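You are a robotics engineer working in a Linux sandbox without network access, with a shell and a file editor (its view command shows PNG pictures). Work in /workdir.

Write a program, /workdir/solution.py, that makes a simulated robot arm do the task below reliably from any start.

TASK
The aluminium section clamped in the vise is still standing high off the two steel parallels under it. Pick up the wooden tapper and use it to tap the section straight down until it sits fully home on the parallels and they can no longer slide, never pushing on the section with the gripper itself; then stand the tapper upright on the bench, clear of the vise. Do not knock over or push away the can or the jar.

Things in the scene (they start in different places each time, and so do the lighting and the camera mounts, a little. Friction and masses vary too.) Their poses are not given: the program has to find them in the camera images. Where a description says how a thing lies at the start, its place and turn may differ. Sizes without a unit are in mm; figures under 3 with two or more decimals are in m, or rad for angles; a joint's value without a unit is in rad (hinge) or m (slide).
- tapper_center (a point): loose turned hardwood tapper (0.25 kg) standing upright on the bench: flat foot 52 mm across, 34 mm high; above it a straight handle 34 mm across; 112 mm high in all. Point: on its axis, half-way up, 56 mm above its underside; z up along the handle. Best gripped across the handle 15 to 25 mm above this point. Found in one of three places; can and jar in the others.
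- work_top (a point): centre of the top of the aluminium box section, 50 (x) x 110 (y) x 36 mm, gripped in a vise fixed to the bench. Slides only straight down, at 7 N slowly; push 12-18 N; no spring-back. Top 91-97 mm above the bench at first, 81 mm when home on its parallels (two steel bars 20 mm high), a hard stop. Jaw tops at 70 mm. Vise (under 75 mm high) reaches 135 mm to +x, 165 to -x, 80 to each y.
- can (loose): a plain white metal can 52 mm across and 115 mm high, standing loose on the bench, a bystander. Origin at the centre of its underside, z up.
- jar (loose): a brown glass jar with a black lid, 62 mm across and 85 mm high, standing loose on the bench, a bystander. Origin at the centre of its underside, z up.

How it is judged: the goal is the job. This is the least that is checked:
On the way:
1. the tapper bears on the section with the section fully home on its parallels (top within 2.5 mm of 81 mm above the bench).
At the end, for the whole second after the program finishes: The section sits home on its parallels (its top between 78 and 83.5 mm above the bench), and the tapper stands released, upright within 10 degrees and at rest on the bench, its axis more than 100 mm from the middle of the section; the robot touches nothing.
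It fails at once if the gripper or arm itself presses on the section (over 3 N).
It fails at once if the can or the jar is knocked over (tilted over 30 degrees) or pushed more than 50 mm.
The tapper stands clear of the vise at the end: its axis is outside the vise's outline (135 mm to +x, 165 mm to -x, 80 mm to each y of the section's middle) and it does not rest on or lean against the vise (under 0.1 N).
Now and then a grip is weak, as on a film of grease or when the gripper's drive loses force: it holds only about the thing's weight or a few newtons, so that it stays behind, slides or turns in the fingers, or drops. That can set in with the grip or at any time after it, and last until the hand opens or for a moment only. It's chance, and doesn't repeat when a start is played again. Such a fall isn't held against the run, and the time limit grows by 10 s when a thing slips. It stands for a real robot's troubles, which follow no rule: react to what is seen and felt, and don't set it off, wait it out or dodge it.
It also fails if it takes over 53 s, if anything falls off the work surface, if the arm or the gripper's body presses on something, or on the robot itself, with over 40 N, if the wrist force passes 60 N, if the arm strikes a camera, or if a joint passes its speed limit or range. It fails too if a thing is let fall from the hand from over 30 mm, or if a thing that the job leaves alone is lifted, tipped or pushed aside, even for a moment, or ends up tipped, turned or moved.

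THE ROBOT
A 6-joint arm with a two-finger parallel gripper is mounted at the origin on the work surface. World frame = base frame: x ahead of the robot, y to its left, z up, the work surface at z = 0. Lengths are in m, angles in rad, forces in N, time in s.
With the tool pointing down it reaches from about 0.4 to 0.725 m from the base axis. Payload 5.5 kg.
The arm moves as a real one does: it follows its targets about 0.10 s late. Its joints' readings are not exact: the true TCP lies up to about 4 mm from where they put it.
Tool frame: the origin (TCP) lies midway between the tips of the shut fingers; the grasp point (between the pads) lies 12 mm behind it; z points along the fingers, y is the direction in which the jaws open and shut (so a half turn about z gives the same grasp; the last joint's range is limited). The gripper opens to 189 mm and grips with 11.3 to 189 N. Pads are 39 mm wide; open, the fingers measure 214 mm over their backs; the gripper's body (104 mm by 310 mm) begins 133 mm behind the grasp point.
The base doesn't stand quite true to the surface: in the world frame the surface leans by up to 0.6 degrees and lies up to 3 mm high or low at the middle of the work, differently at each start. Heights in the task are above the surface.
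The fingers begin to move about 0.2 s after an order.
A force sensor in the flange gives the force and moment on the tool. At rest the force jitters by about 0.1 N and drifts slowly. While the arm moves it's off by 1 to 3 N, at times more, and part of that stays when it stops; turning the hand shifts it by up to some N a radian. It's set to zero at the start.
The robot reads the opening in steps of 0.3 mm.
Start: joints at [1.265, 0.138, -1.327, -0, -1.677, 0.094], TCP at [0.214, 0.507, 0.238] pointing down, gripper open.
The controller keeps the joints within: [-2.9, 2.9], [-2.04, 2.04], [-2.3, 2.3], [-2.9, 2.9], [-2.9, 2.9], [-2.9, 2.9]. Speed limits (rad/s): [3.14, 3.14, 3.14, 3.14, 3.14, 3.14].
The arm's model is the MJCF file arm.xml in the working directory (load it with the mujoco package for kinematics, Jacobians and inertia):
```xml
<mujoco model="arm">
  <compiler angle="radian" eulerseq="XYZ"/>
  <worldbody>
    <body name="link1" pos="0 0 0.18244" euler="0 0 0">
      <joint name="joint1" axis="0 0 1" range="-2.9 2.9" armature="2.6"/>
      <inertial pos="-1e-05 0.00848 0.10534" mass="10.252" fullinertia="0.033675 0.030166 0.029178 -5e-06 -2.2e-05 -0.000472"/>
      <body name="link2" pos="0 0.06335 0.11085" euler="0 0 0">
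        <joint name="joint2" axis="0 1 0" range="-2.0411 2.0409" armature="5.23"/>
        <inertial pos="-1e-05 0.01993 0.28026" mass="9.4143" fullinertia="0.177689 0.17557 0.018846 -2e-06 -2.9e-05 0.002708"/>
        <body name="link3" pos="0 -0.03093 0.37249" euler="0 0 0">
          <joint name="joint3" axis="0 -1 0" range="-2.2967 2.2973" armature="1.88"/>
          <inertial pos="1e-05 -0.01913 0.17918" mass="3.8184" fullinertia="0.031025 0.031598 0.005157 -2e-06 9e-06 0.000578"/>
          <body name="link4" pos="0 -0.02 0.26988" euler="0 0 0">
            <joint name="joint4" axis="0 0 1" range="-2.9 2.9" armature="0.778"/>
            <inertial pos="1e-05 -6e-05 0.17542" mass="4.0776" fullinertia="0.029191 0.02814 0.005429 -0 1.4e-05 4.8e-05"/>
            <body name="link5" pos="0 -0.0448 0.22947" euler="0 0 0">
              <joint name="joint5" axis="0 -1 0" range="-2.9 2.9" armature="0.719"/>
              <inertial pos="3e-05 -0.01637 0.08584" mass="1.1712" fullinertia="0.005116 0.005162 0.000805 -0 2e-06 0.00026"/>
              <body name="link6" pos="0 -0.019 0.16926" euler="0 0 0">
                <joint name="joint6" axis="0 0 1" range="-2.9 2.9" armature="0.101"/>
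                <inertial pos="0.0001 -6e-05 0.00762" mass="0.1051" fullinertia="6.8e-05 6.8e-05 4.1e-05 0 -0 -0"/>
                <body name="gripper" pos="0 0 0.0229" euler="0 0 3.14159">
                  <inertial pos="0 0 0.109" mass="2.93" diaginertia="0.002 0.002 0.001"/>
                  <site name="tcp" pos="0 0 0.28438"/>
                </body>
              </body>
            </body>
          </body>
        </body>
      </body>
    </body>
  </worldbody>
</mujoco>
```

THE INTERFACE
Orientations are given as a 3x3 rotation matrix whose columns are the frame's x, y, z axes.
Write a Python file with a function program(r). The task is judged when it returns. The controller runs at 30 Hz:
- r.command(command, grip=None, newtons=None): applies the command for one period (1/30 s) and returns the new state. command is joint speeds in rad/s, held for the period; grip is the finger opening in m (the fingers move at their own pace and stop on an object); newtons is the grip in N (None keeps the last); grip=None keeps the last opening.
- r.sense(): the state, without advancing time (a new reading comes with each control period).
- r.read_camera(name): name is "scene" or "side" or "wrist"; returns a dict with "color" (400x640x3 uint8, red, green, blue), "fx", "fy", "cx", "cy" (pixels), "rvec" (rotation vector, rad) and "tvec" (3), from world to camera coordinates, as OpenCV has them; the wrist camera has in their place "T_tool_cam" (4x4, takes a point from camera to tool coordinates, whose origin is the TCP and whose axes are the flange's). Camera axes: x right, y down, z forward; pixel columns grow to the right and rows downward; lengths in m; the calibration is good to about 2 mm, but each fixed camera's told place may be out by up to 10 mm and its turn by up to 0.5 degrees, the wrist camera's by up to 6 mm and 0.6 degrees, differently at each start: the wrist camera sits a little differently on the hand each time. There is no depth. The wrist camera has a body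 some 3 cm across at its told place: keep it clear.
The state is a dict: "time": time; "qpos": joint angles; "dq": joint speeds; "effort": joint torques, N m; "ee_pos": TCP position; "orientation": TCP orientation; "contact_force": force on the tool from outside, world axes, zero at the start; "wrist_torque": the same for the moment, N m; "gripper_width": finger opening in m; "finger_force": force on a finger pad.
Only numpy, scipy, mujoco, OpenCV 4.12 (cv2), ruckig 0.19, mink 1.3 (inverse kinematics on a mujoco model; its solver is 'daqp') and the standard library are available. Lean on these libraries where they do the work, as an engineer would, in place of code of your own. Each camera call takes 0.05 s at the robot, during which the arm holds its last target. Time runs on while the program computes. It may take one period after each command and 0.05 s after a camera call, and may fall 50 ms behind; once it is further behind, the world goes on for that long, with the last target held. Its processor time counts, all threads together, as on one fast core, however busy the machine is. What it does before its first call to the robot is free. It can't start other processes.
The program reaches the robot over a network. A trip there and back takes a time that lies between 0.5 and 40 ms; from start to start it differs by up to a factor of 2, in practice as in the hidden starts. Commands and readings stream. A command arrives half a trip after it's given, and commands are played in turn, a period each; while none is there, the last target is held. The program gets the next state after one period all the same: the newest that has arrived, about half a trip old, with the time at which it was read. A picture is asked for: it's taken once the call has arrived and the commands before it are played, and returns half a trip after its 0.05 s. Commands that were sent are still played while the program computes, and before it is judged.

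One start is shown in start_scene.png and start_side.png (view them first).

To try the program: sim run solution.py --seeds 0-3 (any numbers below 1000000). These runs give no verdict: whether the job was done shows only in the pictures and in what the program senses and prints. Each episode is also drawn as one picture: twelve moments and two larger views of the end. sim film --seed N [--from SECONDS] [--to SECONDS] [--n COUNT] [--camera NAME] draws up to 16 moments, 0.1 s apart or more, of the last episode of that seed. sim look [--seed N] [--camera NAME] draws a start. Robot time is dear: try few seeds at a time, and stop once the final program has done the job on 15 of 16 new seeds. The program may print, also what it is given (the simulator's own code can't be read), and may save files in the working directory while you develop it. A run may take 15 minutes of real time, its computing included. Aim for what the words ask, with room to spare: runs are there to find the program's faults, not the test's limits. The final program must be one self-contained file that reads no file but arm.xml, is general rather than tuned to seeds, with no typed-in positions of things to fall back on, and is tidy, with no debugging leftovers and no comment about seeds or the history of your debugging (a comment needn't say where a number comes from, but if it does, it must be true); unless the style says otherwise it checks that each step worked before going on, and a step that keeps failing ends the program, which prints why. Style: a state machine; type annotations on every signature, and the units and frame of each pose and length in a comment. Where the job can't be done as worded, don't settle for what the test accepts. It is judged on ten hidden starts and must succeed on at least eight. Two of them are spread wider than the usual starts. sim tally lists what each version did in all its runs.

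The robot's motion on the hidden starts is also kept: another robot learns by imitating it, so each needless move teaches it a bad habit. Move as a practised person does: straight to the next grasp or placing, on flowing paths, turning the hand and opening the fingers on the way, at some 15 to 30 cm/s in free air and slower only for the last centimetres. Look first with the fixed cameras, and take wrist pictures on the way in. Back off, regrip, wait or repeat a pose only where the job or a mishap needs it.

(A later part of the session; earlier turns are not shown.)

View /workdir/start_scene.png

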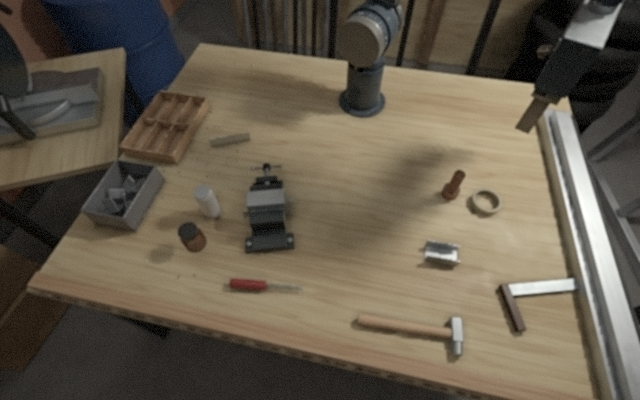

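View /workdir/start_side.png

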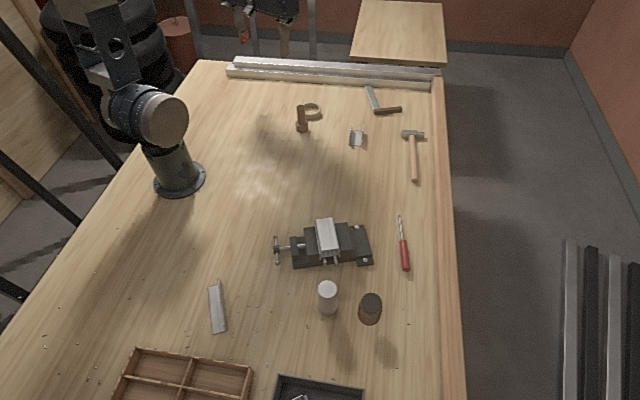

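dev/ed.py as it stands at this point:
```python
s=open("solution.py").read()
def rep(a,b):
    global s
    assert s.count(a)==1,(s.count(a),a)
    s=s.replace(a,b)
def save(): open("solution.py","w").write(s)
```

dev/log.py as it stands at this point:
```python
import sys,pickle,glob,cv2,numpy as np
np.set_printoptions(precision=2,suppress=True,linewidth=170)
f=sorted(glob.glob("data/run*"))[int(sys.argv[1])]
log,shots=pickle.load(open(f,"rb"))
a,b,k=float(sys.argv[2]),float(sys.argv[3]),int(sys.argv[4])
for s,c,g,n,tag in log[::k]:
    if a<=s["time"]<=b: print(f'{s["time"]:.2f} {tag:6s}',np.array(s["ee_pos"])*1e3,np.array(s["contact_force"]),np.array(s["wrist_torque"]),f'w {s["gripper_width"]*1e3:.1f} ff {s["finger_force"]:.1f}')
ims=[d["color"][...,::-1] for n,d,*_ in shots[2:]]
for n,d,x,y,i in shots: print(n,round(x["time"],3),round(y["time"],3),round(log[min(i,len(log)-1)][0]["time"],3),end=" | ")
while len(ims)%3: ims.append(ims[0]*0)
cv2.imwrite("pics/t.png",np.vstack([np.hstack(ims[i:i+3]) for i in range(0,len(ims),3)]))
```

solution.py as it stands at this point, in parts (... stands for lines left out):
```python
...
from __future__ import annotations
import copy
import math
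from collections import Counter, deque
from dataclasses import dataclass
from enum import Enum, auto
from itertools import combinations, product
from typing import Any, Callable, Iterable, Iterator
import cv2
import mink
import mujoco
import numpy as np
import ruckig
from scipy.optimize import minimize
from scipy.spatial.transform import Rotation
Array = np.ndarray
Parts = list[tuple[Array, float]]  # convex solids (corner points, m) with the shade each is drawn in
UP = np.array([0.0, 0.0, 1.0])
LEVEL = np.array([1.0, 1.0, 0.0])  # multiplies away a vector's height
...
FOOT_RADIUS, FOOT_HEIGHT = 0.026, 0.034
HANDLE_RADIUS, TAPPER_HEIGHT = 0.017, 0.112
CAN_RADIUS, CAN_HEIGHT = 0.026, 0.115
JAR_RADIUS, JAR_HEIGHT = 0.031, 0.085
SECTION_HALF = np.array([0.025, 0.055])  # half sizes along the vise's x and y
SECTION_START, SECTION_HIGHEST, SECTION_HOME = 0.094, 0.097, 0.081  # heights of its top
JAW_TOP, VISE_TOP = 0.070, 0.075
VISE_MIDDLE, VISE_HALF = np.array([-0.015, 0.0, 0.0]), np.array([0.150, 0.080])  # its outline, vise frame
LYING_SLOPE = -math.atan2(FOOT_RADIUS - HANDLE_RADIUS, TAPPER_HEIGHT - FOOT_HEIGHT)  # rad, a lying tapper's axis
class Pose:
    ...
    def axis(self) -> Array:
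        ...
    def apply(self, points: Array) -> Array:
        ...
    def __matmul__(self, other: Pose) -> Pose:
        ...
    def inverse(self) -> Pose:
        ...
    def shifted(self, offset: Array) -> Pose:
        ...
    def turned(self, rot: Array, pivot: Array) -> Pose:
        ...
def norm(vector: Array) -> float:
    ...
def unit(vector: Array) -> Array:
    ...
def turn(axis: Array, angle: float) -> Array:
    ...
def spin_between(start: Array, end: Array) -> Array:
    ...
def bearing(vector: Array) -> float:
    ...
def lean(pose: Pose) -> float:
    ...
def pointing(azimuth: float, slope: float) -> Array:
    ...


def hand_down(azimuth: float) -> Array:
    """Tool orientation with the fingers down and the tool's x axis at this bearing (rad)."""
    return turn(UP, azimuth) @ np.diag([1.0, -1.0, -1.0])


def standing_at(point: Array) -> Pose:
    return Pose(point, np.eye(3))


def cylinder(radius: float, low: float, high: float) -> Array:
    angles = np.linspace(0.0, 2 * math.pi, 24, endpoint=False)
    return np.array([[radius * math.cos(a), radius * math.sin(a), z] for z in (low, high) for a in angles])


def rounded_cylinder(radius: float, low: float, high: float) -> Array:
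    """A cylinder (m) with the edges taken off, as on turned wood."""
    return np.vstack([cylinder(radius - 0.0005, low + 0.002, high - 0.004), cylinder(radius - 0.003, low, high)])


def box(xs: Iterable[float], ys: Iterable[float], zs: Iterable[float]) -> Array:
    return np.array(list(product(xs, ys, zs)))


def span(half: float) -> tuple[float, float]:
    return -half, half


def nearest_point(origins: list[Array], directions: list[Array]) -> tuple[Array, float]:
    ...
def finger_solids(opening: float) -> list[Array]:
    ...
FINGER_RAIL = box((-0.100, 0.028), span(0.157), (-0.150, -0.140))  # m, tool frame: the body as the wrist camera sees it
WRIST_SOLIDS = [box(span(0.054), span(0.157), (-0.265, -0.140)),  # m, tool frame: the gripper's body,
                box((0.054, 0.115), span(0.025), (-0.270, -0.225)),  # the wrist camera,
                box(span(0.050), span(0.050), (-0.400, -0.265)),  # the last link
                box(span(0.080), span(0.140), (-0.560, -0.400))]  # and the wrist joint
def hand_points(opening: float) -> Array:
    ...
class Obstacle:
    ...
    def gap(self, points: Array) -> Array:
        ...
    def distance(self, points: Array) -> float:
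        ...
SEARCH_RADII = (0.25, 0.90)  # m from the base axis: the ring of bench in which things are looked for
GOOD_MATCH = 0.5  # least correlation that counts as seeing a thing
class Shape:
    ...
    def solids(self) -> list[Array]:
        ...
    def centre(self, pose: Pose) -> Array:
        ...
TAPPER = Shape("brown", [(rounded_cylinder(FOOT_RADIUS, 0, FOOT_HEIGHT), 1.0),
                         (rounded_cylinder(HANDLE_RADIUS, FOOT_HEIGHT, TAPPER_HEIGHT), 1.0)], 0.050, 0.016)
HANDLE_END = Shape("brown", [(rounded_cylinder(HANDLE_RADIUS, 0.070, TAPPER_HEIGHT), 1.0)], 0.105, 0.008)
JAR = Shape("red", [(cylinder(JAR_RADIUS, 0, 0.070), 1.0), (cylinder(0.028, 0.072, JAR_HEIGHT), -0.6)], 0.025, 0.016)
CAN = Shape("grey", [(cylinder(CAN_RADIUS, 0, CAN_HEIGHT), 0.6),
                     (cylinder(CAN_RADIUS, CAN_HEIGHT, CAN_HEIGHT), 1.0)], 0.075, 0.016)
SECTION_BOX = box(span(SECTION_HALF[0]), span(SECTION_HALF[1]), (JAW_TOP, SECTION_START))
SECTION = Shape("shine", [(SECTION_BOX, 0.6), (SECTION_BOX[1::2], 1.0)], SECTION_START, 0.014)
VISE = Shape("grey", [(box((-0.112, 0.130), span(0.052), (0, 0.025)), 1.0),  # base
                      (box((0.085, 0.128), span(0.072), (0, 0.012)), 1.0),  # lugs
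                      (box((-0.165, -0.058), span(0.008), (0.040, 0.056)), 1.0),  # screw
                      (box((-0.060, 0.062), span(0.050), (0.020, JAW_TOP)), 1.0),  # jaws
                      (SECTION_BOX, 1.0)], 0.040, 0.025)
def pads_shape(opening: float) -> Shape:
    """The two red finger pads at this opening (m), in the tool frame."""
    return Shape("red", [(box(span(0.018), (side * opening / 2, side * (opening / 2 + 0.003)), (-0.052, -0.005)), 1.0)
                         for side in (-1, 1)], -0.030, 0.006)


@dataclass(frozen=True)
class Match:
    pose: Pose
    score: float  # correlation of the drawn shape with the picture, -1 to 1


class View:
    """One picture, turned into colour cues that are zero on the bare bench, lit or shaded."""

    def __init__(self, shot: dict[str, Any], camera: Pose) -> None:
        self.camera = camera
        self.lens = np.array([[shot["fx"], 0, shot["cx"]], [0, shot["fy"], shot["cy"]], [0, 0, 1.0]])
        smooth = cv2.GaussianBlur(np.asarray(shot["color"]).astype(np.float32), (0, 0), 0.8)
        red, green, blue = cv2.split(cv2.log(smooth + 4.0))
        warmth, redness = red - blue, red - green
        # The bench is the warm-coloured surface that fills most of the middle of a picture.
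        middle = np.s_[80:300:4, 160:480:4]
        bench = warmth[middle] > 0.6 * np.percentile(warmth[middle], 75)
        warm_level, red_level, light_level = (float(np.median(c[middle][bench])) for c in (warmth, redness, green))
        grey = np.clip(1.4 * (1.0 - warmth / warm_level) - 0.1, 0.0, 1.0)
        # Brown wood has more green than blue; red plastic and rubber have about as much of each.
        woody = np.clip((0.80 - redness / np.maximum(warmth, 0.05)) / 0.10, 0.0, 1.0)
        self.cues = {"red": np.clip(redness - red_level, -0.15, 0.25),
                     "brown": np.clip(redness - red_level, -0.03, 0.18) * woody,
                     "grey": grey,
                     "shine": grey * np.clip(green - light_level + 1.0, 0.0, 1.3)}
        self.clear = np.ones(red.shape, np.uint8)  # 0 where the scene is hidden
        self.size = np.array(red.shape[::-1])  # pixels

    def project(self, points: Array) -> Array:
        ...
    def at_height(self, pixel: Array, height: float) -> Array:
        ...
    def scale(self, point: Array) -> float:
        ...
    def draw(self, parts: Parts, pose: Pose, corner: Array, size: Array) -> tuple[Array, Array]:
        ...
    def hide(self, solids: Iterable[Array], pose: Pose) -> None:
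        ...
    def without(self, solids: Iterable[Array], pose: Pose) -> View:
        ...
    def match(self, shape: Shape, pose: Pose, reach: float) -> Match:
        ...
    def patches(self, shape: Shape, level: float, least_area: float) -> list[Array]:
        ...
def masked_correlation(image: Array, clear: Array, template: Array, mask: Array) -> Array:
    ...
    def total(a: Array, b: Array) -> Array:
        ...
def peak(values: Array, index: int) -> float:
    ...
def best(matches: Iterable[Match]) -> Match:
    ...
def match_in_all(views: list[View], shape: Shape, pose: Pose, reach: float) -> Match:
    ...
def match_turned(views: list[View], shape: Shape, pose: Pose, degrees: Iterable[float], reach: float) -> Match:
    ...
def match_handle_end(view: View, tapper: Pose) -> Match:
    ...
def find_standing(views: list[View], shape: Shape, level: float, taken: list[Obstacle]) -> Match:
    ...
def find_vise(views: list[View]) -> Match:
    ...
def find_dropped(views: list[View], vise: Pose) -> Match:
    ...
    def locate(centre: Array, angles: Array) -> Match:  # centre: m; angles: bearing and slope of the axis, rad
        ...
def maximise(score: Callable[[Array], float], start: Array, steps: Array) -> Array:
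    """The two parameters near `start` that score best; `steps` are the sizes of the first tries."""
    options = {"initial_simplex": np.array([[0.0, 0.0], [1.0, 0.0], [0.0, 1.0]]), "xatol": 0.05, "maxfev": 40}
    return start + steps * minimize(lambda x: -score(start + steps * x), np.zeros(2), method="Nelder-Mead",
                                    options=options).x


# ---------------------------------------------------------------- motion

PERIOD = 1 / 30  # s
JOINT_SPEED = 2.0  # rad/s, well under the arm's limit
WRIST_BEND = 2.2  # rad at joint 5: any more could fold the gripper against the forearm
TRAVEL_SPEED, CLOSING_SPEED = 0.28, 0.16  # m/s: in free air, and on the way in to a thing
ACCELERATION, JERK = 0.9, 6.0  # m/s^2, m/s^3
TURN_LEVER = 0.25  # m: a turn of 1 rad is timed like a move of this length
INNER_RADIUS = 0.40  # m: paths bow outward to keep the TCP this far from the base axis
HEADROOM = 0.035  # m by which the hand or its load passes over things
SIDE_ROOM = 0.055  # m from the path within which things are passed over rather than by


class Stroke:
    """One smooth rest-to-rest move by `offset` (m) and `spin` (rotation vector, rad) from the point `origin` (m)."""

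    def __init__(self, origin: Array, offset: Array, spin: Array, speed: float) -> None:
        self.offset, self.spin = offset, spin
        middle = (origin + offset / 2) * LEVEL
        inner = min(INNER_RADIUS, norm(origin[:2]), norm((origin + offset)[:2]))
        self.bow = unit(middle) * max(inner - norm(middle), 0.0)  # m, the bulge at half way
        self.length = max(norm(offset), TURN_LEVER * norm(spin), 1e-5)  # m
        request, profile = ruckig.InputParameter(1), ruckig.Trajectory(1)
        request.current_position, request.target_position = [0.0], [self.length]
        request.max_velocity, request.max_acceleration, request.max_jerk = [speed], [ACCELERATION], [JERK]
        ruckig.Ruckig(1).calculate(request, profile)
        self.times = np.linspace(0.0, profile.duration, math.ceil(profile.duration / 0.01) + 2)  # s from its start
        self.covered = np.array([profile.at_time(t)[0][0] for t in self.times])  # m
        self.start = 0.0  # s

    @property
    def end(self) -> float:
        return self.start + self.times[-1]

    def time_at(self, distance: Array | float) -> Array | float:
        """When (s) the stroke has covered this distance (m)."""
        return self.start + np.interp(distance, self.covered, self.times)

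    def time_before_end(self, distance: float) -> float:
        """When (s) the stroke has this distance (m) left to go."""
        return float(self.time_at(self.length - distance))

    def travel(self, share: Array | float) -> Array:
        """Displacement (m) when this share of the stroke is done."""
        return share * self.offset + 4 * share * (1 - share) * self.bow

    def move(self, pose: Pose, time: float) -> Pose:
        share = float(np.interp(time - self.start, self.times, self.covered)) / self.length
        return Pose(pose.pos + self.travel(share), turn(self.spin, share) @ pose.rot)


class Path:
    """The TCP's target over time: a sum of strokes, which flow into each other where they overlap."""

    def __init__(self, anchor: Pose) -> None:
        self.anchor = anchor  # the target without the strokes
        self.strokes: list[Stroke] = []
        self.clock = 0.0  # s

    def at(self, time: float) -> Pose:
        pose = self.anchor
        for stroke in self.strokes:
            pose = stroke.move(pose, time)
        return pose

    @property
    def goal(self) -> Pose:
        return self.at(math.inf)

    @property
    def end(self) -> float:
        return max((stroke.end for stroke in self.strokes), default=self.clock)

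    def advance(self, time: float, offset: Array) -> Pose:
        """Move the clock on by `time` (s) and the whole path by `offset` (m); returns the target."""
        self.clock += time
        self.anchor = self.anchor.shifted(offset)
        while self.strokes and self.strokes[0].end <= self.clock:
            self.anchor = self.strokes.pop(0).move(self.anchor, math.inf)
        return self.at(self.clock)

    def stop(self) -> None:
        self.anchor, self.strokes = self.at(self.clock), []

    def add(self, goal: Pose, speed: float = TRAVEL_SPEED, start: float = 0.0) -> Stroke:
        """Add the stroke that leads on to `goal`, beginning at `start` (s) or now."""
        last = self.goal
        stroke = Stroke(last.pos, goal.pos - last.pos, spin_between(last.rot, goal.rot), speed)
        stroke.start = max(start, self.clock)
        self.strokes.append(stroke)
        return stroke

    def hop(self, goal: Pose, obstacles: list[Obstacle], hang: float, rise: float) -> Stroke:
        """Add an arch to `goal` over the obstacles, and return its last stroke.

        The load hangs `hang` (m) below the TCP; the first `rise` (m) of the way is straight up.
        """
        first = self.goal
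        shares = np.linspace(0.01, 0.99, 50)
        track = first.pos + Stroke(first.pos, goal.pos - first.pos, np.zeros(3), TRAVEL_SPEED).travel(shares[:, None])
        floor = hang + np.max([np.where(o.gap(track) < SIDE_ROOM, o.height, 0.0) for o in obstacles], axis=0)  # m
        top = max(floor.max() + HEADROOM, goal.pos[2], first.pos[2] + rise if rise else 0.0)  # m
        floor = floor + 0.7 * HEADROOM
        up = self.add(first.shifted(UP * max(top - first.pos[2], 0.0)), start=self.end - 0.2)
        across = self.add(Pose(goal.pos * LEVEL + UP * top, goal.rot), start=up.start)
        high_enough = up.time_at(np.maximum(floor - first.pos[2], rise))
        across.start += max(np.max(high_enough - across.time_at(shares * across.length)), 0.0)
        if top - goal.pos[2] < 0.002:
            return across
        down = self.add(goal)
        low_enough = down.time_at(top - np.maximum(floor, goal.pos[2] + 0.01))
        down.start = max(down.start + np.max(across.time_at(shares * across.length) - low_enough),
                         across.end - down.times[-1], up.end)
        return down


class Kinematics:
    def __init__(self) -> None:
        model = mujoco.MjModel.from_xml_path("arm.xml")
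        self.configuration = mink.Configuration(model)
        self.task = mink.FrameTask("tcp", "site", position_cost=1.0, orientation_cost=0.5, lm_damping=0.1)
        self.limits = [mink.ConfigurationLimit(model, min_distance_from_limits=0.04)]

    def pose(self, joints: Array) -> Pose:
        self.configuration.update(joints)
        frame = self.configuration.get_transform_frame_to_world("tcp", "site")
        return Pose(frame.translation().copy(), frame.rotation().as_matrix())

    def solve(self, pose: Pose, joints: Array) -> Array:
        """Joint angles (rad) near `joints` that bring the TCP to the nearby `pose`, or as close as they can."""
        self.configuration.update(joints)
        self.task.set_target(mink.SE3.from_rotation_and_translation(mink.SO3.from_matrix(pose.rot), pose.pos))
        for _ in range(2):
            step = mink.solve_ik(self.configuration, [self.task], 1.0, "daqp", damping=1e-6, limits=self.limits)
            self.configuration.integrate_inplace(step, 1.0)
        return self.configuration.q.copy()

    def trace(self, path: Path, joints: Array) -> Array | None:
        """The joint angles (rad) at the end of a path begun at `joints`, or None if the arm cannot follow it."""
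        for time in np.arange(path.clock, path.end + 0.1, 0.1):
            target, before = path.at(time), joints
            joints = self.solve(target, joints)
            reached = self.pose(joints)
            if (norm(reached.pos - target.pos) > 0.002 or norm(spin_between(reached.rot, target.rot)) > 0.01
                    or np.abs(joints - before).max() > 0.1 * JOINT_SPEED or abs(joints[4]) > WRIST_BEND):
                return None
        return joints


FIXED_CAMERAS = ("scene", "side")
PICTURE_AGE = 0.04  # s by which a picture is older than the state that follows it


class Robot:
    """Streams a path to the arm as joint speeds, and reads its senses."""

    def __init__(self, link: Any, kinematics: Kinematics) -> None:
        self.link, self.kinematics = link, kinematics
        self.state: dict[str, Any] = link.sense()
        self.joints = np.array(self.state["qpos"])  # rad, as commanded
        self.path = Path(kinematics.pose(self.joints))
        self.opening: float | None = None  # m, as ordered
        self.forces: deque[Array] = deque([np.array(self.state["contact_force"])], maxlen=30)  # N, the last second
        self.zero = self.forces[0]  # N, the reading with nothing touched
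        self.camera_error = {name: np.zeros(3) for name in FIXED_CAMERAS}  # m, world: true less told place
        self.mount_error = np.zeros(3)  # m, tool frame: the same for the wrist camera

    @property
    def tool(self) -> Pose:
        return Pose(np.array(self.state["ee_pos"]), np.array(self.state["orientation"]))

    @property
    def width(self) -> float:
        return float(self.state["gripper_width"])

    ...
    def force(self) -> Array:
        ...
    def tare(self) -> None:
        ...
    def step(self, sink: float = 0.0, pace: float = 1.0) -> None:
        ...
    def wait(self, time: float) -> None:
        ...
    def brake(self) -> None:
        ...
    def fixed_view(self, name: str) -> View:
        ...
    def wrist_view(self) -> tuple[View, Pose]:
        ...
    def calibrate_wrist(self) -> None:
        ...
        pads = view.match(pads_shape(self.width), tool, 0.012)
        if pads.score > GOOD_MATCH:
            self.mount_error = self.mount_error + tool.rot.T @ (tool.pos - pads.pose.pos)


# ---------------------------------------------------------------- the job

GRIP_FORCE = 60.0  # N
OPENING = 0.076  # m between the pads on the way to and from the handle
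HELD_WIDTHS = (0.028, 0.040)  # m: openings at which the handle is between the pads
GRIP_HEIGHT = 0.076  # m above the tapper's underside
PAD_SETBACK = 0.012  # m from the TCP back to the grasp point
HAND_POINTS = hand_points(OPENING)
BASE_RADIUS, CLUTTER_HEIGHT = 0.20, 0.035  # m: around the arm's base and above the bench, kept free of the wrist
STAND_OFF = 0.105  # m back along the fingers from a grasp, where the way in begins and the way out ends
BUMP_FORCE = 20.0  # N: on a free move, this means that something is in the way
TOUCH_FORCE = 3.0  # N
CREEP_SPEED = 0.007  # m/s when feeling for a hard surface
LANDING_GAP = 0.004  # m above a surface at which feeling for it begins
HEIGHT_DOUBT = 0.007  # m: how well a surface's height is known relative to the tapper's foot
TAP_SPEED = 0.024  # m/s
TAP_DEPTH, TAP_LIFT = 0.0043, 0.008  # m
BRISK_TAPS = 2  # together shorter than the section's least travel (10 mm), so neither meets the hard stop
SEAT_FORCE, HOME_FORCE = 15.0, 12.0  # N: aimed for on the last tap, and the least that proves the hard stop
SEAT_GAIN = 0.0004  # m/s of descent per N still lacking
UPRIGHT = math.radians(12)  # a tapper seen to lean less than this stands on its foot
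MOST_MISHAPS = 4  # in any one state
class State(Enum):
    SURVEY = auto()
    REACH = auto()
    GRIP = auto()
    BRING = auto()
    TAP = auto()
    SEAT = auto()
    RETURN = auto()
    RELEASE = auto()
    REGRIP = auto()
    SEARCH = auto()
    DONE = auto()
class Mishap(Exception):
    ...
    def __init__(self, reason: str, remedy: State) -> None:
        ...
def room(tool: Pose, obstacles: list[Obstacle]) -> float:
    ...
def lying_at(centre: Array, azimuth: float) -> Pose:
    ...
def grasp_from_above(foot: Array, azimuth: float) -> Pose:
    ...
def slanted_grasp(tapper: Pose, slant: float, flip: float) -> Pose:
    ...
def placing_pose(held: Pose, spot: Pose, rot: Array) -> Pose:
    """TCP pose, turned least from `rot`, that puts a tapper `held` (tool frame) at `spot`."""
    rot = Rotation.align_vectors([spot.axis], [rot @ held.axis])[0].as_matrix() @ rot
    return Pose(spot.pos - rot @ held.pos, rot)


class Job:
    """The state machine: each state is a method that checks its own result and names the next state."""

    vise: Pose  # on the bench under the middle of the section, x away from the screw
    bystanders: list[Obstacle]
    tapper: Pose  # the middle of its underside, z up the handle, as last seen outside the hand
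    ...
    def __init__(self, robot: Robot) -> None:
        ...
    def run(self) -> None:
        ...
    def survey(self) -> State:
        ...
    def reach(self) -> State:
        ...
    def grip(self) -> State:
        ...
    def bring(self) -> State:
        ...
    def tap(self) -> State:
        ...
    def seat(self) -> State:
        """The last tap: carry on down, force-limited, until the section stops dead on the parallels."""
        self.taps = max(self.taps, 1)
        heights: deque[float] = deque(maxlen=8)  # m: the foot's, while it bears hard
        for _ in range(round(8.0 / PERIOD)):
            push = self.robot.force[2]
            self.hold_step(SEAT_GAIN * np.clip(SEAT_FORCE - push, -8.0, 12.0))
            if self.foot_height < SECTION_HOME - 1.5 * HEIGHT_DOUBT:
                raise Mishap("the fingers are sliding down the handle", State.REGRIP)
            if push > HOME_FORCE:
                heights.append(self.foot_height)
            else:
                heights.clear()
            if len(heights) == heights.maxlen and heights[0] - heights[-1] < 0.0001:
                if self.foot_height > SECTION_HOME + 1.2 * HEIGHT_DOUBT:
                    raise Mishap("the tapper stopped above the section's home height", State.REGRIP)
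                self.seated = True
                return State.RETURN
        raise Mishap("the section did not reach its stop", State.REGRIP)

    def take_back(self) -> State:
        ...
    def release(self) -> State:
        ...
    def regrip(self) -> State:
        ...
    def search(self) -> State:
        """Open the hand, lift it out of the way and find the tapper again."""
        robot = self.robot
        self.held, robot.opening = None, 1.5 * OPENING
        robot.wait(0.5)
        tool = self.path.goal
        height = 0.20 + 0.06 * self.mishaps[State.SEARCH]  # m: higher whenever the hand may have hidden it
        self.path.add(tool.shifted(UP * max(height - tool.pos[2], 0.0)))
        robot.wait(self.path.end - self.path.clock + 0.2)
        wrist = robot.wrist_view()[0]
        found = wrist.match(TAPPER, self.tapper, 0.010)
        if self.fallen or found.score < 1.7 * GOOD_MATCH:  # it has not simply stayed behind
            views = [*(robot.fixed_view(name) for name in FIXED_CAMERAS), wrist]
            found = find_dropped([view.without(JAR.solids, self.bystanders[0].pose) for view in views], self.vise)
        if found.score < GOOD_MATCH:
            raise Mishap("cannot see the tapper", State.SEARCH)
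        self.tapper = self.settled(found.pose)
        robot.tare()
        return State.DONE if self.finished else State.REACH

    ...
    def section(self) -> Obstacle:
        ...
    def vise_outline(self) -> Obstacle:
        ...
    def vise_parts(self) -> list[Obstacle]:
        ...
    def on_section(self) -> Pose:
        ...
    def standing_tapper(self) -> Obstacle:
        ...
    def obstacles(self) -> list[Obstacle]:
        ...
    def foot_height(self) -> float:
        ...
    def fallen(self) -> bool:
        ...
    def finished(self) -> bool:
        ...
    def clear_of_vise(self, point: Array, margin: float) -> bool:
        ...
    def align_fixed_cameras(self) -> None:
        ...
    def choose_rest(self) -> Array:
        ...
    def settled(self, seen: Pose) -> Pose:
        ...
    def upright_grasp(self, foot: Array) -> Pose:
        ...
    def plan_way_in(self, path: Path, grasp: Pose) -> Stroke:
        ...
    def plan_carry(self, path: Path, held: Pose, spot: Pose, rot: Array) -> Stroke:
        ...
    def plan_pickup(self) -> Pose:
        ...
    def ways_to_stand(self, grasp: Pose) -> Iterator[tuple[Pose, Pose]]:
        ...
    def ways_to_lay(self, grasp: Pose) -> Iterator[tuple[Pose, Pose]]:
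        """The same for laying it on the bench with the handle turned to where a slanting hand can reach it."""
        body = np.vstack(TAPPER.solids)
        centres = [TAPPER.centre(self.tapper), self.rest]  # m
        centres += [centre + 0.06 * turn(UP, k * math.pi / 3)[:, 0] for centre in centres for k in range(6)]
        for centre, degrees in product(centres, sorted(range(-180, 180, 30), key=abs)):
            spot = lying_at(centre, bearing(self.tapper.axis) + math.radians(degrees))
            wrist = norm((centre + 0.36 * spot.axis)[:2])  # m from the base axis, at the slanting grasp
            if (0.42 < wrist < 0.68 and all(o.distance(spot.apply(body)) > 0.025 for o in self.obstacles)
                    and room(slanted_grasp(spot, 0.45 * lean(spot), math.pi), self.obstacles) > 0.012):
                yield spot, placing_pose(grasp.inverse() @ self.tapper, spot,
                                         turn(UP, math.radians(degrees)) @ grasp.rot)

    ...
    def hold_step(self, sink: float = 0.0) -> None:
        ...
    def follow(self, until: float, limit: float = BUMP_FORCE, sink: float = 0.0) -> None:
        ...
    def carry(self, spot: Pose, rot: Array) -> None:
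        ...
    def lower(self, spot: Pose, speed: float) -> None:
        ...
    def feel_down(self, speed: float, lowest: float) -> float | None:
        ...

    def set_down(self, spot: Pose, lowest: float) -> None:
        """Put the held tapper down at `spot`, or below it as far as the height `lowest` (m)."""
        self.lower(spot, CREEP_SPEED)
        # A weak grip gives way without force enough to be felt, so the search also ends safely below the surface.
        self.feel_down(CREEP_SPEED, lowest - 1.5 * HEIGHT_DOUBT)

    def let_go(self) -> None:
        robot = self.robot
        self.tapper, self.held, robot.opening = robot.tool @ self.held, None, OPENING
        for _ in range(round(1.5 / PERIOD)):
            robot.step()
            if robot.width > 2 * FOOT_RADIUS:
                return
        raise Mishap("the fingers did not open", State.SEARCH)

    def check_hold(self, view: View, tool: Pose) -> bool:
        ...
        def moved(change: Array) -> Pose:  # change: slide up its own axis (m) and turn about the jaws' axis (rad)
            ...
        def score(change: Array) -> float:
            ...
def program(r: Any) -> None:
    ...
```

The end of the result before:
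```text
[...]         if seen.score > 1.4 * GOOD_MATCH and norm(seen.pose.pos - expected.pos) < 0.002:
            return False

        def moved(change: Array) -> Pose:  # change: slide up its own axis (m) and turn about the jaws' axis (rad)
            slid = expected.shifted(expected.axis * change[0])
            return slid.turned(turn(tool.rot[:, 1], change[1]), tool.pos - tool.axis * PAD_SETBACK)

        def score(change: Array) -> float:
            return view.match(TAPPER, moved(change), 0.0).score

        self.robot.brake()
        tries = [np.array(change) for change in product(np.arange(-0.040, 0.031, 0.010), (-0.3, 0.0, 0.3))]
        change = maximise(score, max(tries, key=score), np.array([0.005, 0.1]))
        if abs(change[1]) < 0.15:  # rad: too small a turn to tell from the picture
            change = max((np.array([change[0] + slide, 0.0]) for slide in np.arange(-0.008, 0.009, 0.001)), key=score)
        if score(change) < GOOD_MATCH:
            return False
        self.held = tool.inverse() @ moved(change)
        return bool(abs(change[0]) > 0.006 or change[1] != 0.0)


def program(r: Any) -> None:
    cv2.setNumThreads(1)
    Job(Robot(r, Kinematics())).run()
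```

```bash
cd /workdir; cat > dev/e6.py <<'E'
from ed import *
rep("None, 1.5 * OPENING","None, OPENING")
rep("GRIP_FORCE = 60.0  # N\n","")
rep('FIXED_CAMERAS = (','GRIP_FORCE = 60.0  # N\nFIXED_CAMERAS = (')
rep("SECTION_HOME - 1.5 * HEIGHT_DOUBT","SECTION_HOME - HEIGHT_SLACK")
rep("SECTION_HOME + 1.2 * HEIGHT_DOUBT","SECTION_HOME + HEIGHT_SLACK")
rep("lowest - 1.5 * HEIGHT_DOUBT","lowest - HEIGHT_SLACK")
rep("TAP_SPEED = 0.024","HEIGHT_SLACK = 0.010  # m: a surface that is off by more than this is not the one expected\nTAP_SPEED = 0.024")
rep('''                self.seated = True
''','''                self.seated = True
                print(f"Hard stop at {1000 * self.foot_height:.1f} mm under {push:.1f} N.")
''')
rep('''Lengths are in m, angles''','''The fixed cameras find the things and wrist pictures correct the aim on the way in. Brisk short taps
drive the section most of the way; a last, force-limited one ends on the parallels. A tapper that
slips is gripped afresh, and one that falls is found again and stood up with a slanting hand.

Lengths are in m, angles''')
rep('''def standing_at(point: Array) -> Pose:
''','''def standing_at(point: Array) -> Pose:
    """The upright frame with its origin at `point` (m)."""
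''')
rep('''def cylinder(radius: float, low: float, high: float) -> Array:
''','''def cylinder(radius: float, low: float, high: float) -> Array:
    """Rim points (m, own frame) of a cylinder about the z axis."""
''')
rep('''zs: Iterable[float]) -> Array:
''','''zs: Iterable[float]) -> Array:
    """All points (m, own frame) with these coordinates: for pairs, the corners of a box."""
''')
rep('''class Match:
    pose: Pose
''','''class Match:
    pose: Pose  # the shape's frame in the world
''')
rep("        self.camera = camera\n","        self.camera = camera  # world frame; its axes are x right, y down, z forward\n")
rep('''class Kinematics:
''','''class Kinematics:
    """The arm's forward and inverse kinematics, for the TCP in the world frame."""

''')
rep('''    def tool(self) -> Pose:
''','''    def tool(self) -> Pose:
        """The TCP's measured pose."""
''')
rep('''    def width(self) -> float:
''','''    def width(self) -> float:
        """The fingers' measured opening (m)."""
''')
rep('''    def let_go(self) -> None:
''','''    def let_go(self) -> None:
        """Open the fingers and note where the tapper is left."""
''')
rep("    bystanders: list[Obstacle]\n","    bystanders: list[Obstacle]  # the jar and the can\n")
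rep("            wrist = norm((centre + 0.36 * spot.axis)[:2])  # m from the base axis, at the slanting grasp","            wrist = norm((centre + 0.36 * spot.axis)[:2])  # m: from the base axis to the wrist in that grasp")
save()
E
python3 dev/e6.py; sim run solution.py --seeds 100-107
```

```text
seed 100: ran (14.21 s, 0.47 s of it while the program computed)
  peaks (forces smoothed over 0.04 s; joint_speed as a share of its limit): {'wrist_N': 14.85, 'joint_speed': 0.17}
  printed:
    Hard stop at 80.9 mm under 16.5 N.
    The section is home and the tapper stands on the bench.
seed 101: ran (17.3 s, 0.45 s of it while the program computed)
  peaks (forces smoothed over 0.04 s; joint_speed as a share of its limit): {'wrist_N': 15.61, 'joint_speed': 0.23}
  printed:
    Hard stop at 79.5 mm under 16.3 N.
    The section is home and the tapper stands on the bench.
seed 102: ran (22.94 s, 0.78 s of it while the program computed)
  peaks (forces smoothed over 0.04 s; joint_speed as a share of its limit): {'wrist_N': 12.55, 'joint_speed': 0.17}
  printed:
    12.8 s, SEAT: the fingers are sliding down the handle
    Hard stop at 80.9 mm under 15.1 N.
    The section is home and the tapper stands on the bench.
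seed 103: ran (17.44 s, 0.48 s of it while the program computed)
  peaks (forces smoothed over 0.04 s; joint_speed as a share of its limit): {'wrist_N': 14.52, 'joint_speed': 0.22}
  printed:
    Hard stop at 81.3 mm under 16.2 N.
    The section is home and the tapper stands on the bench.
seed 104: ran (17.17 s, 0.48 s of it while the program computed)
  peaks (forces smoothed over 0.04 s; joint_speed as a share of its limit): {'wrist_N': 13.51, 'joint_speed': 0.17}
  printed:
    Hard stop at 78.4 mm under 16.2 N.
    The section is home and the tapper stands on the bench.
seed 105: ran (16.72 s, 0.38 s of it while the program computed)
  peaks (forces smoothed over 0.04 s; joint_speed as a share of its limit): {'wrist_N': 13.1, 'joint_speed': 0.21}
  printed:
    Hard stop at 81.5 mm under 16.0 N.
    The section is home and the tapper stands on the bench.
seed 106: ran (18.78 s, 1.07 s of it while the program computed)
  peaks (forces smoothed over 0.04 s; joint_speed as a share of its limit): {'wrist_N': 11.84, 'joint_speed': 0.23}
  printed:
    Hard stop at 77.3 mm under 14.2 N.
    The section is home and the tapper stands on the bench.
seed 107: ran (17.86 s, 0.69 s of it while the program computed)
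  peaks (forces smoothed over 0.04 s; joint_speed as a share of its limit): {'wrist_N': 14.77, 'joint_speed': 0.22}
  printed:
    Hard stop at 84.6 mm under 16.5 N.
    The section is home and the tapper stands on the bench.
seed 100 drawn, picture: /workdir/pics/film_41_100.png
seed 101 drawn, picture: /workdir/pics/film_41_101.png
seed 102 drawn, picture: /workdir/pics/film_41_102.png
seed 103 drawn, picture: /workdir/pics/film_41_103.png
seed 104 drawn, picture: /workdir/pics/film_41_104.png
seed 105 drawn, picture: /workdir/pics/film_41_105.png
seed 106 drawn, picture: /workdir/pics/film_41_106.png
seed 107 drawn, picture: /workdir/pics/film_41_107.png
8 run
```

View /workdir/pics/film_41_106.png

View /workdir/pics/film_41_102.png

```bash
cd /workdir; cat solution.py dev/trace.py dev/rec.py > dev/x.py; sim run dev/x.py --seeds 106; python3 dev/log.py -1 4.5 17 5
```

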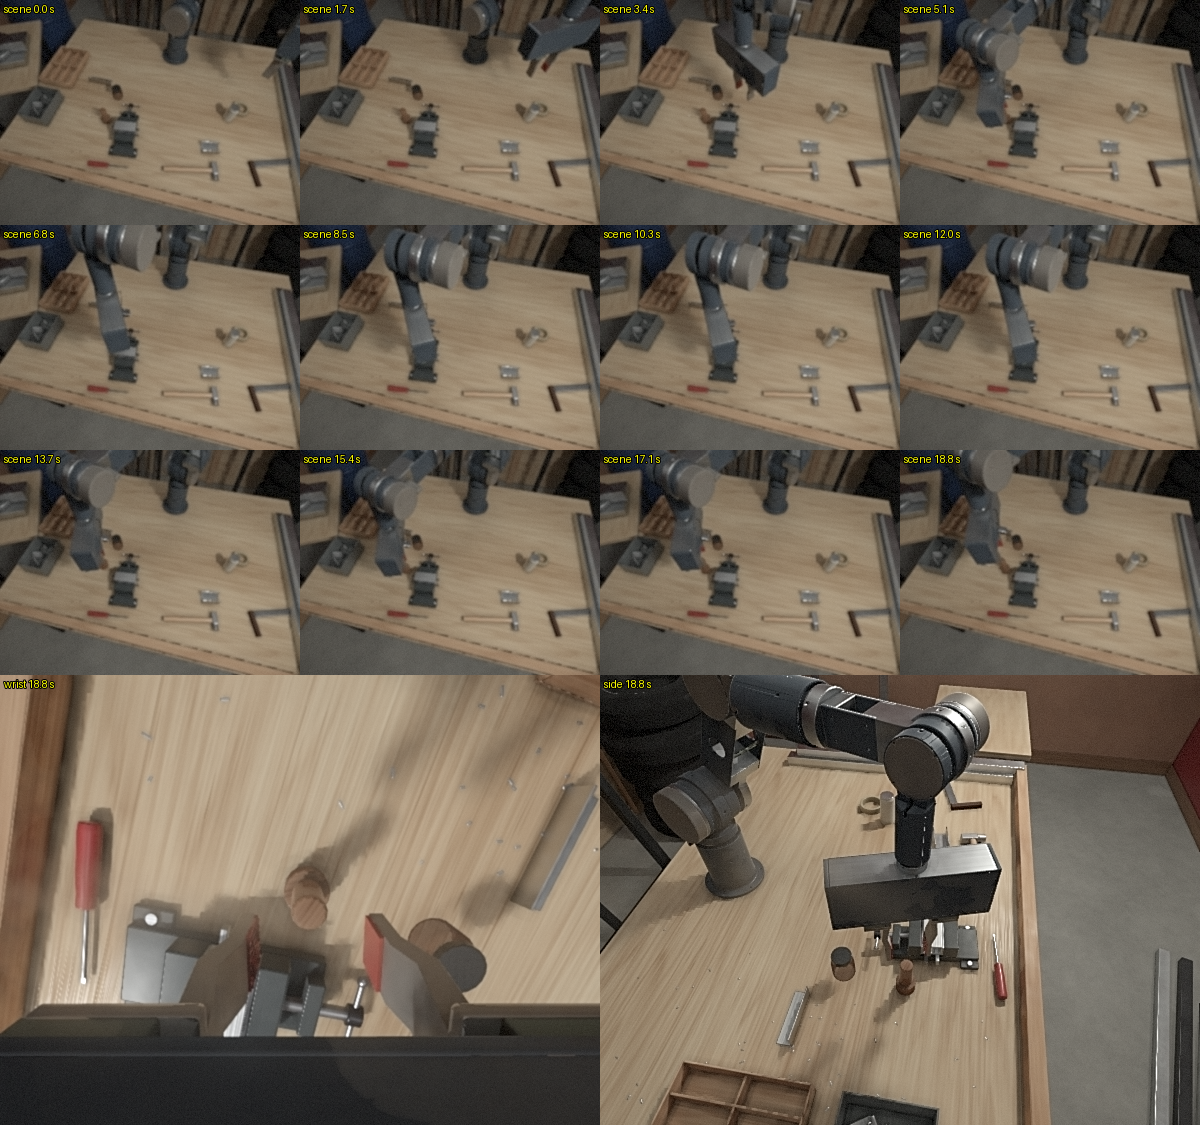

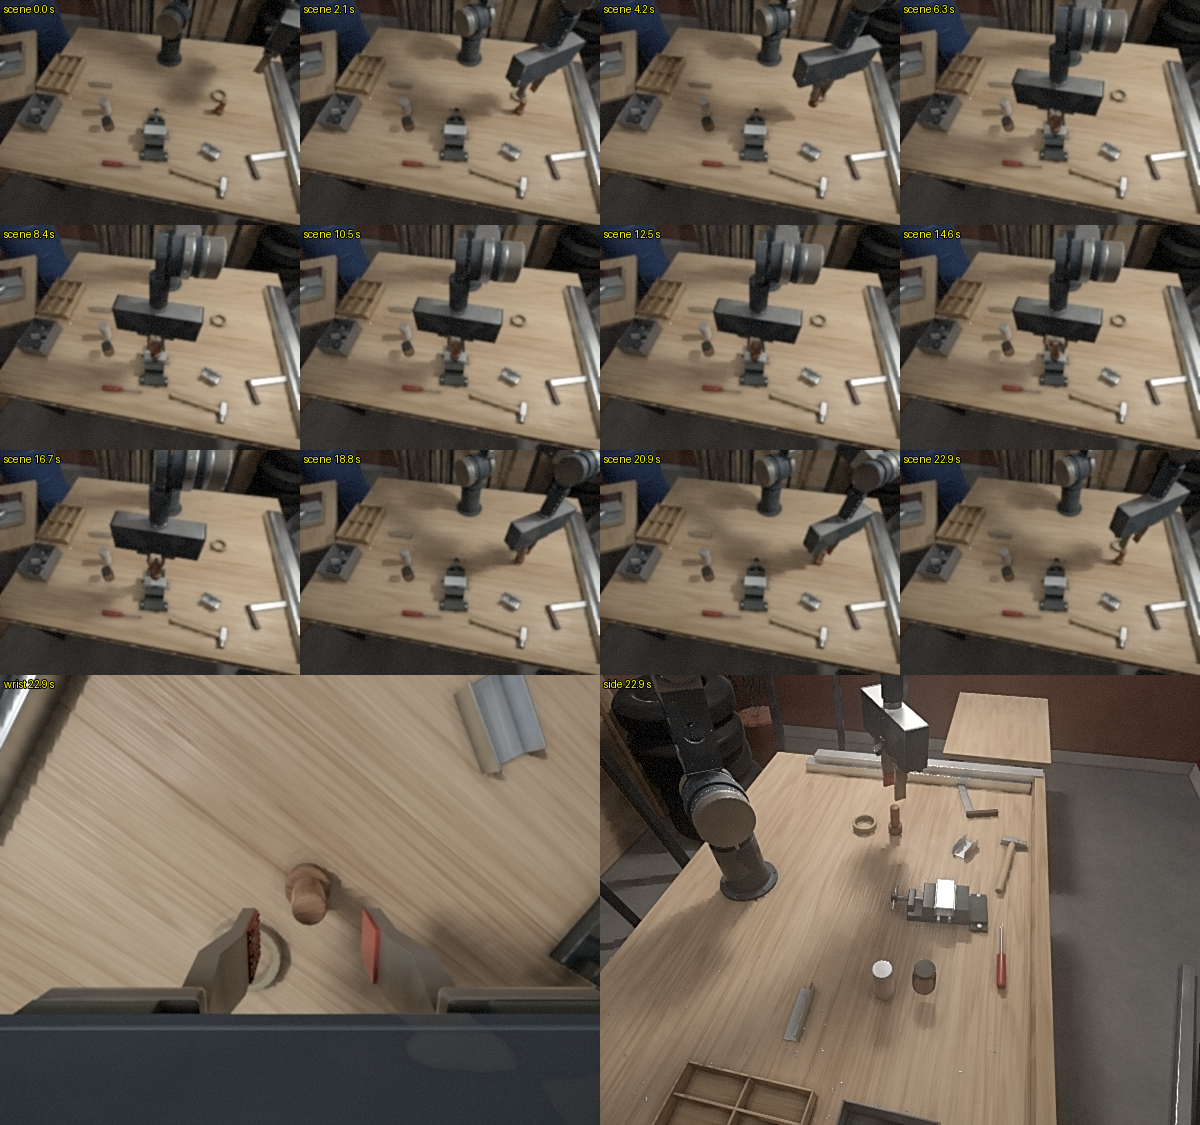

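```text
seed 106: ran (18.61 s, 1.0 s of it while the program computed)
  peaks (forces smoothed over 0.04 s; joint_speed as a share of its limit): {'wrist_N': 11.97, 'joint_speed': 0.22}
  printed:
         red 0.95 d [1.  0.2]
      survey 0.0-0.2  tapper [ 608. -297.    0.] ax [0. 0. 1.]
         brown 0.89 d [1.5 5.7]
      reach 0.2-5.0  tapper [ 609. -292.    0.] ax [0. 0. 1.]
         brown 0.87 d [1.  4.6]
      grip 5.0-5.5 held [-4.5 -1.8 65. ] foot -0.0 F [ 2.  -5.6  0.1] 
         brown 0.93 d [-0.9 -4.1]
         shine 0.80 d [6.  3.7]
      bring 5.5-7.8 held [-4.5 -1.8 69.8] foot 107.5 F [ 0.7  2.1 -1.8] 
      tap 7.8-9.1 held [-4.5 -1.8 69.8] foot 89.0 F [0.7 0.8 1.4] 
      tap 9.1-9.5 held [-4.5 -1.8 69.8] foot 90.3 F [ 1.6  0.8 -0.1] 
    Hard stop at 77.1 mm under 14.4 N.
      seat 9.5-11.9 held [-4.5 -1.8 69.8] foot 77.1 F [-0.5 -0.8 14.4] 
         brown 0.91 d [-3.9  0.5]
      take_back 11.9-16.0 held [-4.5 -1.8 69.4] foot -4.4 F [-0.6  1.3  3.4] 
         brown 0.89 d [ 0.  -4.2]
      release 16.0-17.3  tapper [ 609. -296.   -0.] ax [0. 0. 1.]
    The section is home and the tapper stands on the bench.
    data/run_1799222722451429834.pkl
seed 106 drawn, picture: /workdir/pics/film_42_106.png
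1 run
4.59 reach  [ 611.3  -295.63  129.  ] [ 2.97 -6.38 -1.14] [-0.01 -0.02  0.02] w 76.0 ff 0.0
4.76 reach  [ 611.56 -295.02  102.21] [ 2.39 -7.1   0.51] [-0.05  0.01  0.01] w 76.0 ff 0.0
4.92 reach  [ 610.96 -294.39   76.59] [ 2.76 -6.21 -1.06] [-0.1  -0.02 -0.  ] w 76.0 ff 0.0
5.09 grip   [ 609.95 -292.78   65.83] [ 3.88 -6.09 -0.76] [-0.07 -0.02  0.01] w 76.0 ff 0.0
5.26 grip   [ 610.02 -292.07   65.16] [ 2.5  -5.14  1.01] [-0.07 -0.02  0.  ] w 61.7 ff 0.0
5.42 grip   [ 610.07 -291.83   64.98] [ 2.44 -5.75  0.22] [-0.13 -0.    0.02] w 33.1 ff 60.0
5.67 bring  [ 610.06 -291.81   64.92] [ 1.19 -6.35  6.89] [-0.18  0.19  0.02] w 33.1 ff 60.0
5.83 bring  [ 606.93 -290.57   66.27] [ 1.42 -5.63 -7.57] [-0.01  0.11  0.01] w 33.1 ff 60.0
6.00 bring  [ 606.   -290.21   94.94] [ 3.5  -5.94 -5.29] [-0.14 -0.11  0.02] w 33.1 ff 60.0
6.17 bring  [ 607.08 -290.4   140.13] [ 3.33 -7.45 -2.22] [-0.24 -0.05  0.02] w 33.1 ff 60.0
6.33 bring  [ 611.12 -282.24  177.7 ] [ 2.53 -9.42  0.66] [-0.5   0.09  0.02] w 33.1 ff 60.0
6.50 bring  [ 623.39 -252.67  192.  ] [ 2.09 -9.83 -1.73] [-0.36 -0.01  0.03] w 33.1 ff 60.0
6.67 bring  [ 640.13 -210.3   194.8 ] [ 2.35 -6.61 -3.37] [ 0.05 -0.08  0.05] w 33.1 ff 60.0
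6.90 bring  [ 656.74 -168.82  196.97] [ 4.76 -1.34 -2.25] [ 0.54 -0.28  0.04] w 33.1 ff 60.0
7.07 bring  [ 659.16 -163.96  197.37] [ 3.34 -5.11 -2.43] [ 0.03 -0.07  0.04] w 33.1 ff 60.0
7.54 bring  [ 659.89 -163.17  197.58] [ 0.29 -4.85 -2.02] [-0.04  0.37  0.04] w 33.1 ff 60.0
7.71 bring  [ 665.13 -161.18  188.22] [ 3.91 -4.15 -1.65] [-0.07 -0.05  0.02] w 33.1 ff 60.0
7.88 tap    [ 666.52 -159.    175.74] [ 3.63 -4.73 -3.22] [-0.04 -0.06  0.02] w 33.1 ff 60.0
8.04 tap    [ 666.22 -158.85  170.34] [ 3.13 -5.21 -2.09] [-0.07 -0.03  0.04] w 33.1 ff 60.0
8.21 tap    [ 665.98 -158.82  165.54] [ 3.49 -5.37 -2.72] [-0.1  -0.03  0.01] w 33.1 ff 60.0
8.38 tap    [ 665.83 -158.8   160.99] [ 3.69 -4.71 -2.93] [-0.09 -0.04  0.01] w 33.1 ff 60.0
8.54 tap    [ 665.88 -158.8   157.24] [ 2.23 -5.29  1.8 ] [-0.09  0.19  0.03] w 33.1 ff 60.0
8.71 tap    [ 666.02 -158.83  155.66] [ 2.02 -4.67  2.7 ] [0.   0.21 0.04] w 33.1 ff 60.0
8.88 tap    [ 666.02 -158.82  155.14] [ 2.29 -5.44  0.06] [0.03 0.08 0.04] w 33.1 ff 60.0
9.04 tap    [ 665.13 -158.67  155.3 ] [ 2.78 -6.22 -5.25] [-0.11 -0.12  0.06] w 33.1 ff 60.0
9.21 tap    [ 664.62 -158.61  160.62] [ 3.57 -4.84 -0.68] [-0.09 -0.05  0.02] w 33.1 ff 60.0
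9.38 tap    [ 664.99 -158.66  160.88] [ 2.05 -5.13 -2.71] [-0.05  0.15  0.03] w 33.1 ff 60.0
9.54 seat   [ 668.08 -159.15  159.14] [ 3.2  -5.32 -1.89] [-0.09 -0.07  0.03] w 33.1 ff 60.0
9.71 seat   [ 666.93 -158.97  155.25] [ 4.19 -5.14 -3.19] [-0.07 -0.03  0.01] w 33.1 ff 60.0
9.88 seat   [ 666.81 -158.96  154.31] [ 4.65 -5.76  2.16] [-0.07 -0.42  0.01] w 33.1 ff 60.0
10.04 seat   [ 666.44 -158.89  153.14] [ 5.42 -5.89  2.45] [-0.01 -0.42  0.01] w 33.1 ff 60.0
10.21 seat   [ 666.23 -158.87  152.22] [ 5.31 -5.39  2.51] [-0.01 -0.43 -0.01] w 33.1 ff 60.0
10.38 seat   [ 666.15 -158.86  151.43] [ 4.82 -6.32  2.41] [-0.02 -0.43 -0.  ] w 33.1 ff 60.0
10.54 seat   [ 666.14 -158.84  150.7 ] [ 4.81 -6.02  2.44] [-0.01 -0.43  0.02] w 33.1 ff 60.0
10.71 seat   [ 666.11 -158.84  149.98] [ 5.23 -6.06  2.24] [-0.   -0.45  0.01] w 33.1 ff 60.0
10.88 seat   [ 666.13 -158.83  149.27] [ 5.35 -5.94  2.05] [ 0.01 -0.46  0.  ] w 33.1 ff 60.0
11.04 seat   [ 666.09 -158.83  148.54] [ 4.49 -6.33  2.39] [-0.   -0.43  0.03] w 33.1 ff 60.0
11.21 seat   [ 666.09 -158.83  147.81] [ 4.48 -6.23  2.43] [ 0.01 -0.43  0.04] w 33.1 ff 60.0
11.38 seat   [ 666.1  -158.83  147.12] [ 4.52 -6.02  2.49] [ 0.04 -0.44  0.03] w 33.1 ff 60.0
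11.54 seat   [ 666.14 -158.87  146.94] [ 2.89 -6.96  8.83] [-0.22  0.09  0.03] w 33.1 ff 60.0
11.71 seat   [ 666.15 -158.89  146.94] [ 2.29 -7.19 11.2 ] [-0.27  0.29  0.02] w 33.1 ff 60.0
11.88 seat   [ 666.15 -158.88  146.92] [ 2.05 -7.26 12.12] [-0.31  0.38  0.03] w 33.1 ff 60.0
12.04 take_b [ 666.15 -158.87  146.92] [ 2.02 -7.13 11.98] [-0.3   0.4   0.03] w 33.1 ff 60.0
12.21 take_b [ 663.5  -158.41  153.98] [ 1.05 -5.19 -6.05] [-0.06  0.13  0.06] w 33.1 ff 60.0
12.38 take_b [ 664.9  -158.64  182.34] [ 3.67 -4.99 -1.52] [-0.07 -0.06  0.03] w 33.1 ff 60.0
12.54 take_b [ 665.41 -158.73  198.71] [ 3.6  -5.76 -0.13] [-0.08 -0.04  0.01] w 33.1 ff 60.0
12.71 take_b [ 664.15 -163.57  199.96] [ 4.97 -1.6  -1.89] [ 0.35 -0.15 -0.01] w 33.1 ff 60.0
12.88 take_b [ 653.87 -190.07  200.7 ] [ 4.47 -1.42 -1.7 ] [ 0.21 -0.16  0.01] w 33.1 ff 60.0
13.04 take_b [ 636.5  -231.76  200.77] [ 4.69 -7.01 -1.72] [-0.11 -0.03  0.01] w 33.1 ff 60.0
13.21 take_b [ 619.99 -271.76  198.02] [ 2.46 -8.45 -0.05] [-0.43  0.11 -0.01] w 33.1 ff 60.0
13.38 take_b [ 611.17 -293.62  176.84] [ 1.12 -6.8  -0.19] [-0.43  0.13  0.01] w 33.1 ff 60.0
13.54 take_b [ 609.57 -297.1   140.44] [ 4.2  -6.24 -2.73] [-0.13 -0.    0.01] w 33.1 ff 60.0
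13.78 take_b [ 609.58 -297.1   112.47] [ 2.92 -5.22 -1.13] [-0.04  0.01  0.  ] w 33.1 ff 60.0
14.17 take_b [ 609.33 -297.02  106.73] [ 2.19 -5.88 -2.42] [-0.08 -0.    0.02] w 33.1 ff 60.0
14.33 take_b [ 609.34 -297.02  102.73] [ 3.43 -5.62 -0.63] [-0.1  -0.02 -0.  ] w 33.1 ff 60.0
14.50 take_b [ 609.19 -296.96   86.73] [ 2.21 -6.41 -3.15] [-0.1  -0.02  0.03] w 33.1 ff 60.0
14.67 take_b [ 608.72 -296.75   74.71] [ 2.54 -5.89 -3.13] [-0.07 -0.02  0.  ] w 33.1 ff 60.0
14.83 take_b [ 609.08 -296.9    73.3 ] [ 3.24 -6.71 -2.18] [-0.1  -0.05  0.01] w 33.1 ff 60.0
15.00 take_b [ 609.15 -296.93   72.25] [ 2.83 -6.14 -2.44] [-0.1  -0.04  0.01] w 33.1 ff 60.0
15.17 take_b [ 609.11 -296.93   71.03] [ 3.02 -5.62 -2.76] [-0.07 -0.03  0.  ] w 33.1 ff 60.0
15.33 take_b [ 609.09 -296.91   69.82] [ 3.13 -5.84 -2.52] [-0.09 -0.04  0.02] w 33.1 ff 60.0
15.50 take_b [ 609.14 -296.8    68.64] [ 2.26 -5.4  -3.06] [-0.08 -0.03  0.03] w 33.1 ff 60.0
15.67 take_b [ 609.28 -296.5    67.47] [ 2.92 -6.6  -2.94] [-0.1  -0.03  0.01] w 33.1 ff 60.0
15.83 take_b [ 609.3  -296.46   66.31] [ 2.36 -6.03 -3.02] [-0.11 -0.04  0.02] w 33.1 ff 60.0
16.00 take_b [ 609.29 -296.46   65.13] [ 2.68 -5.87 -3.06] [-0.1  -0.03  0.  ] w 33.1 ff 60.0
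16.17 releas [ 609.34 -296.82   64.86] [ 1.06 -3.83  8.66] [0.68 0.34 0.05] w 33.1 ff 60.0
16.33 releas [ 609.48 -296.88   64.59] [ 2.87 -6.45  0.22] [-0.12 -0.05  0.02] w 47.4 ff 0.0
16.50 releas [ 609.34 -296.82   64.42] [ 2.99 -6.2   0.61] [-0.08 -0.03  0.04] w 74.7 ff 0.0
16.67 releas [ 606.05 -295.51   66.22] [ 1.05 -5.33 -3.98] [-0.03  0.11  0.01] w 76.0 ff 0.0
16.83 releas [ 605.95 -295.48   94.98] [ 2.13 -6.59 -0.83] [-0.12 -0.09  0.01] w 76.0 ff 0.0
17.00 releas [ 606.76 -295.8   134.53] [ 1.3  -5.81  1.63] [-0.11 -0.06  0.02] w 76.0 ff 0.0
scene 0.0 0.058 0.692 | side 0.058 0.125 0.692 | wrist 0.125 0.192 0.692 | wrist 4.192 4.258 4.292 | wrist 5.458 5.533 5.567 | wrist 6.8 6.867 6.9 | wrist 13.608 13.675 13.708 | wrist 17.233 17.3 17.233 |
```

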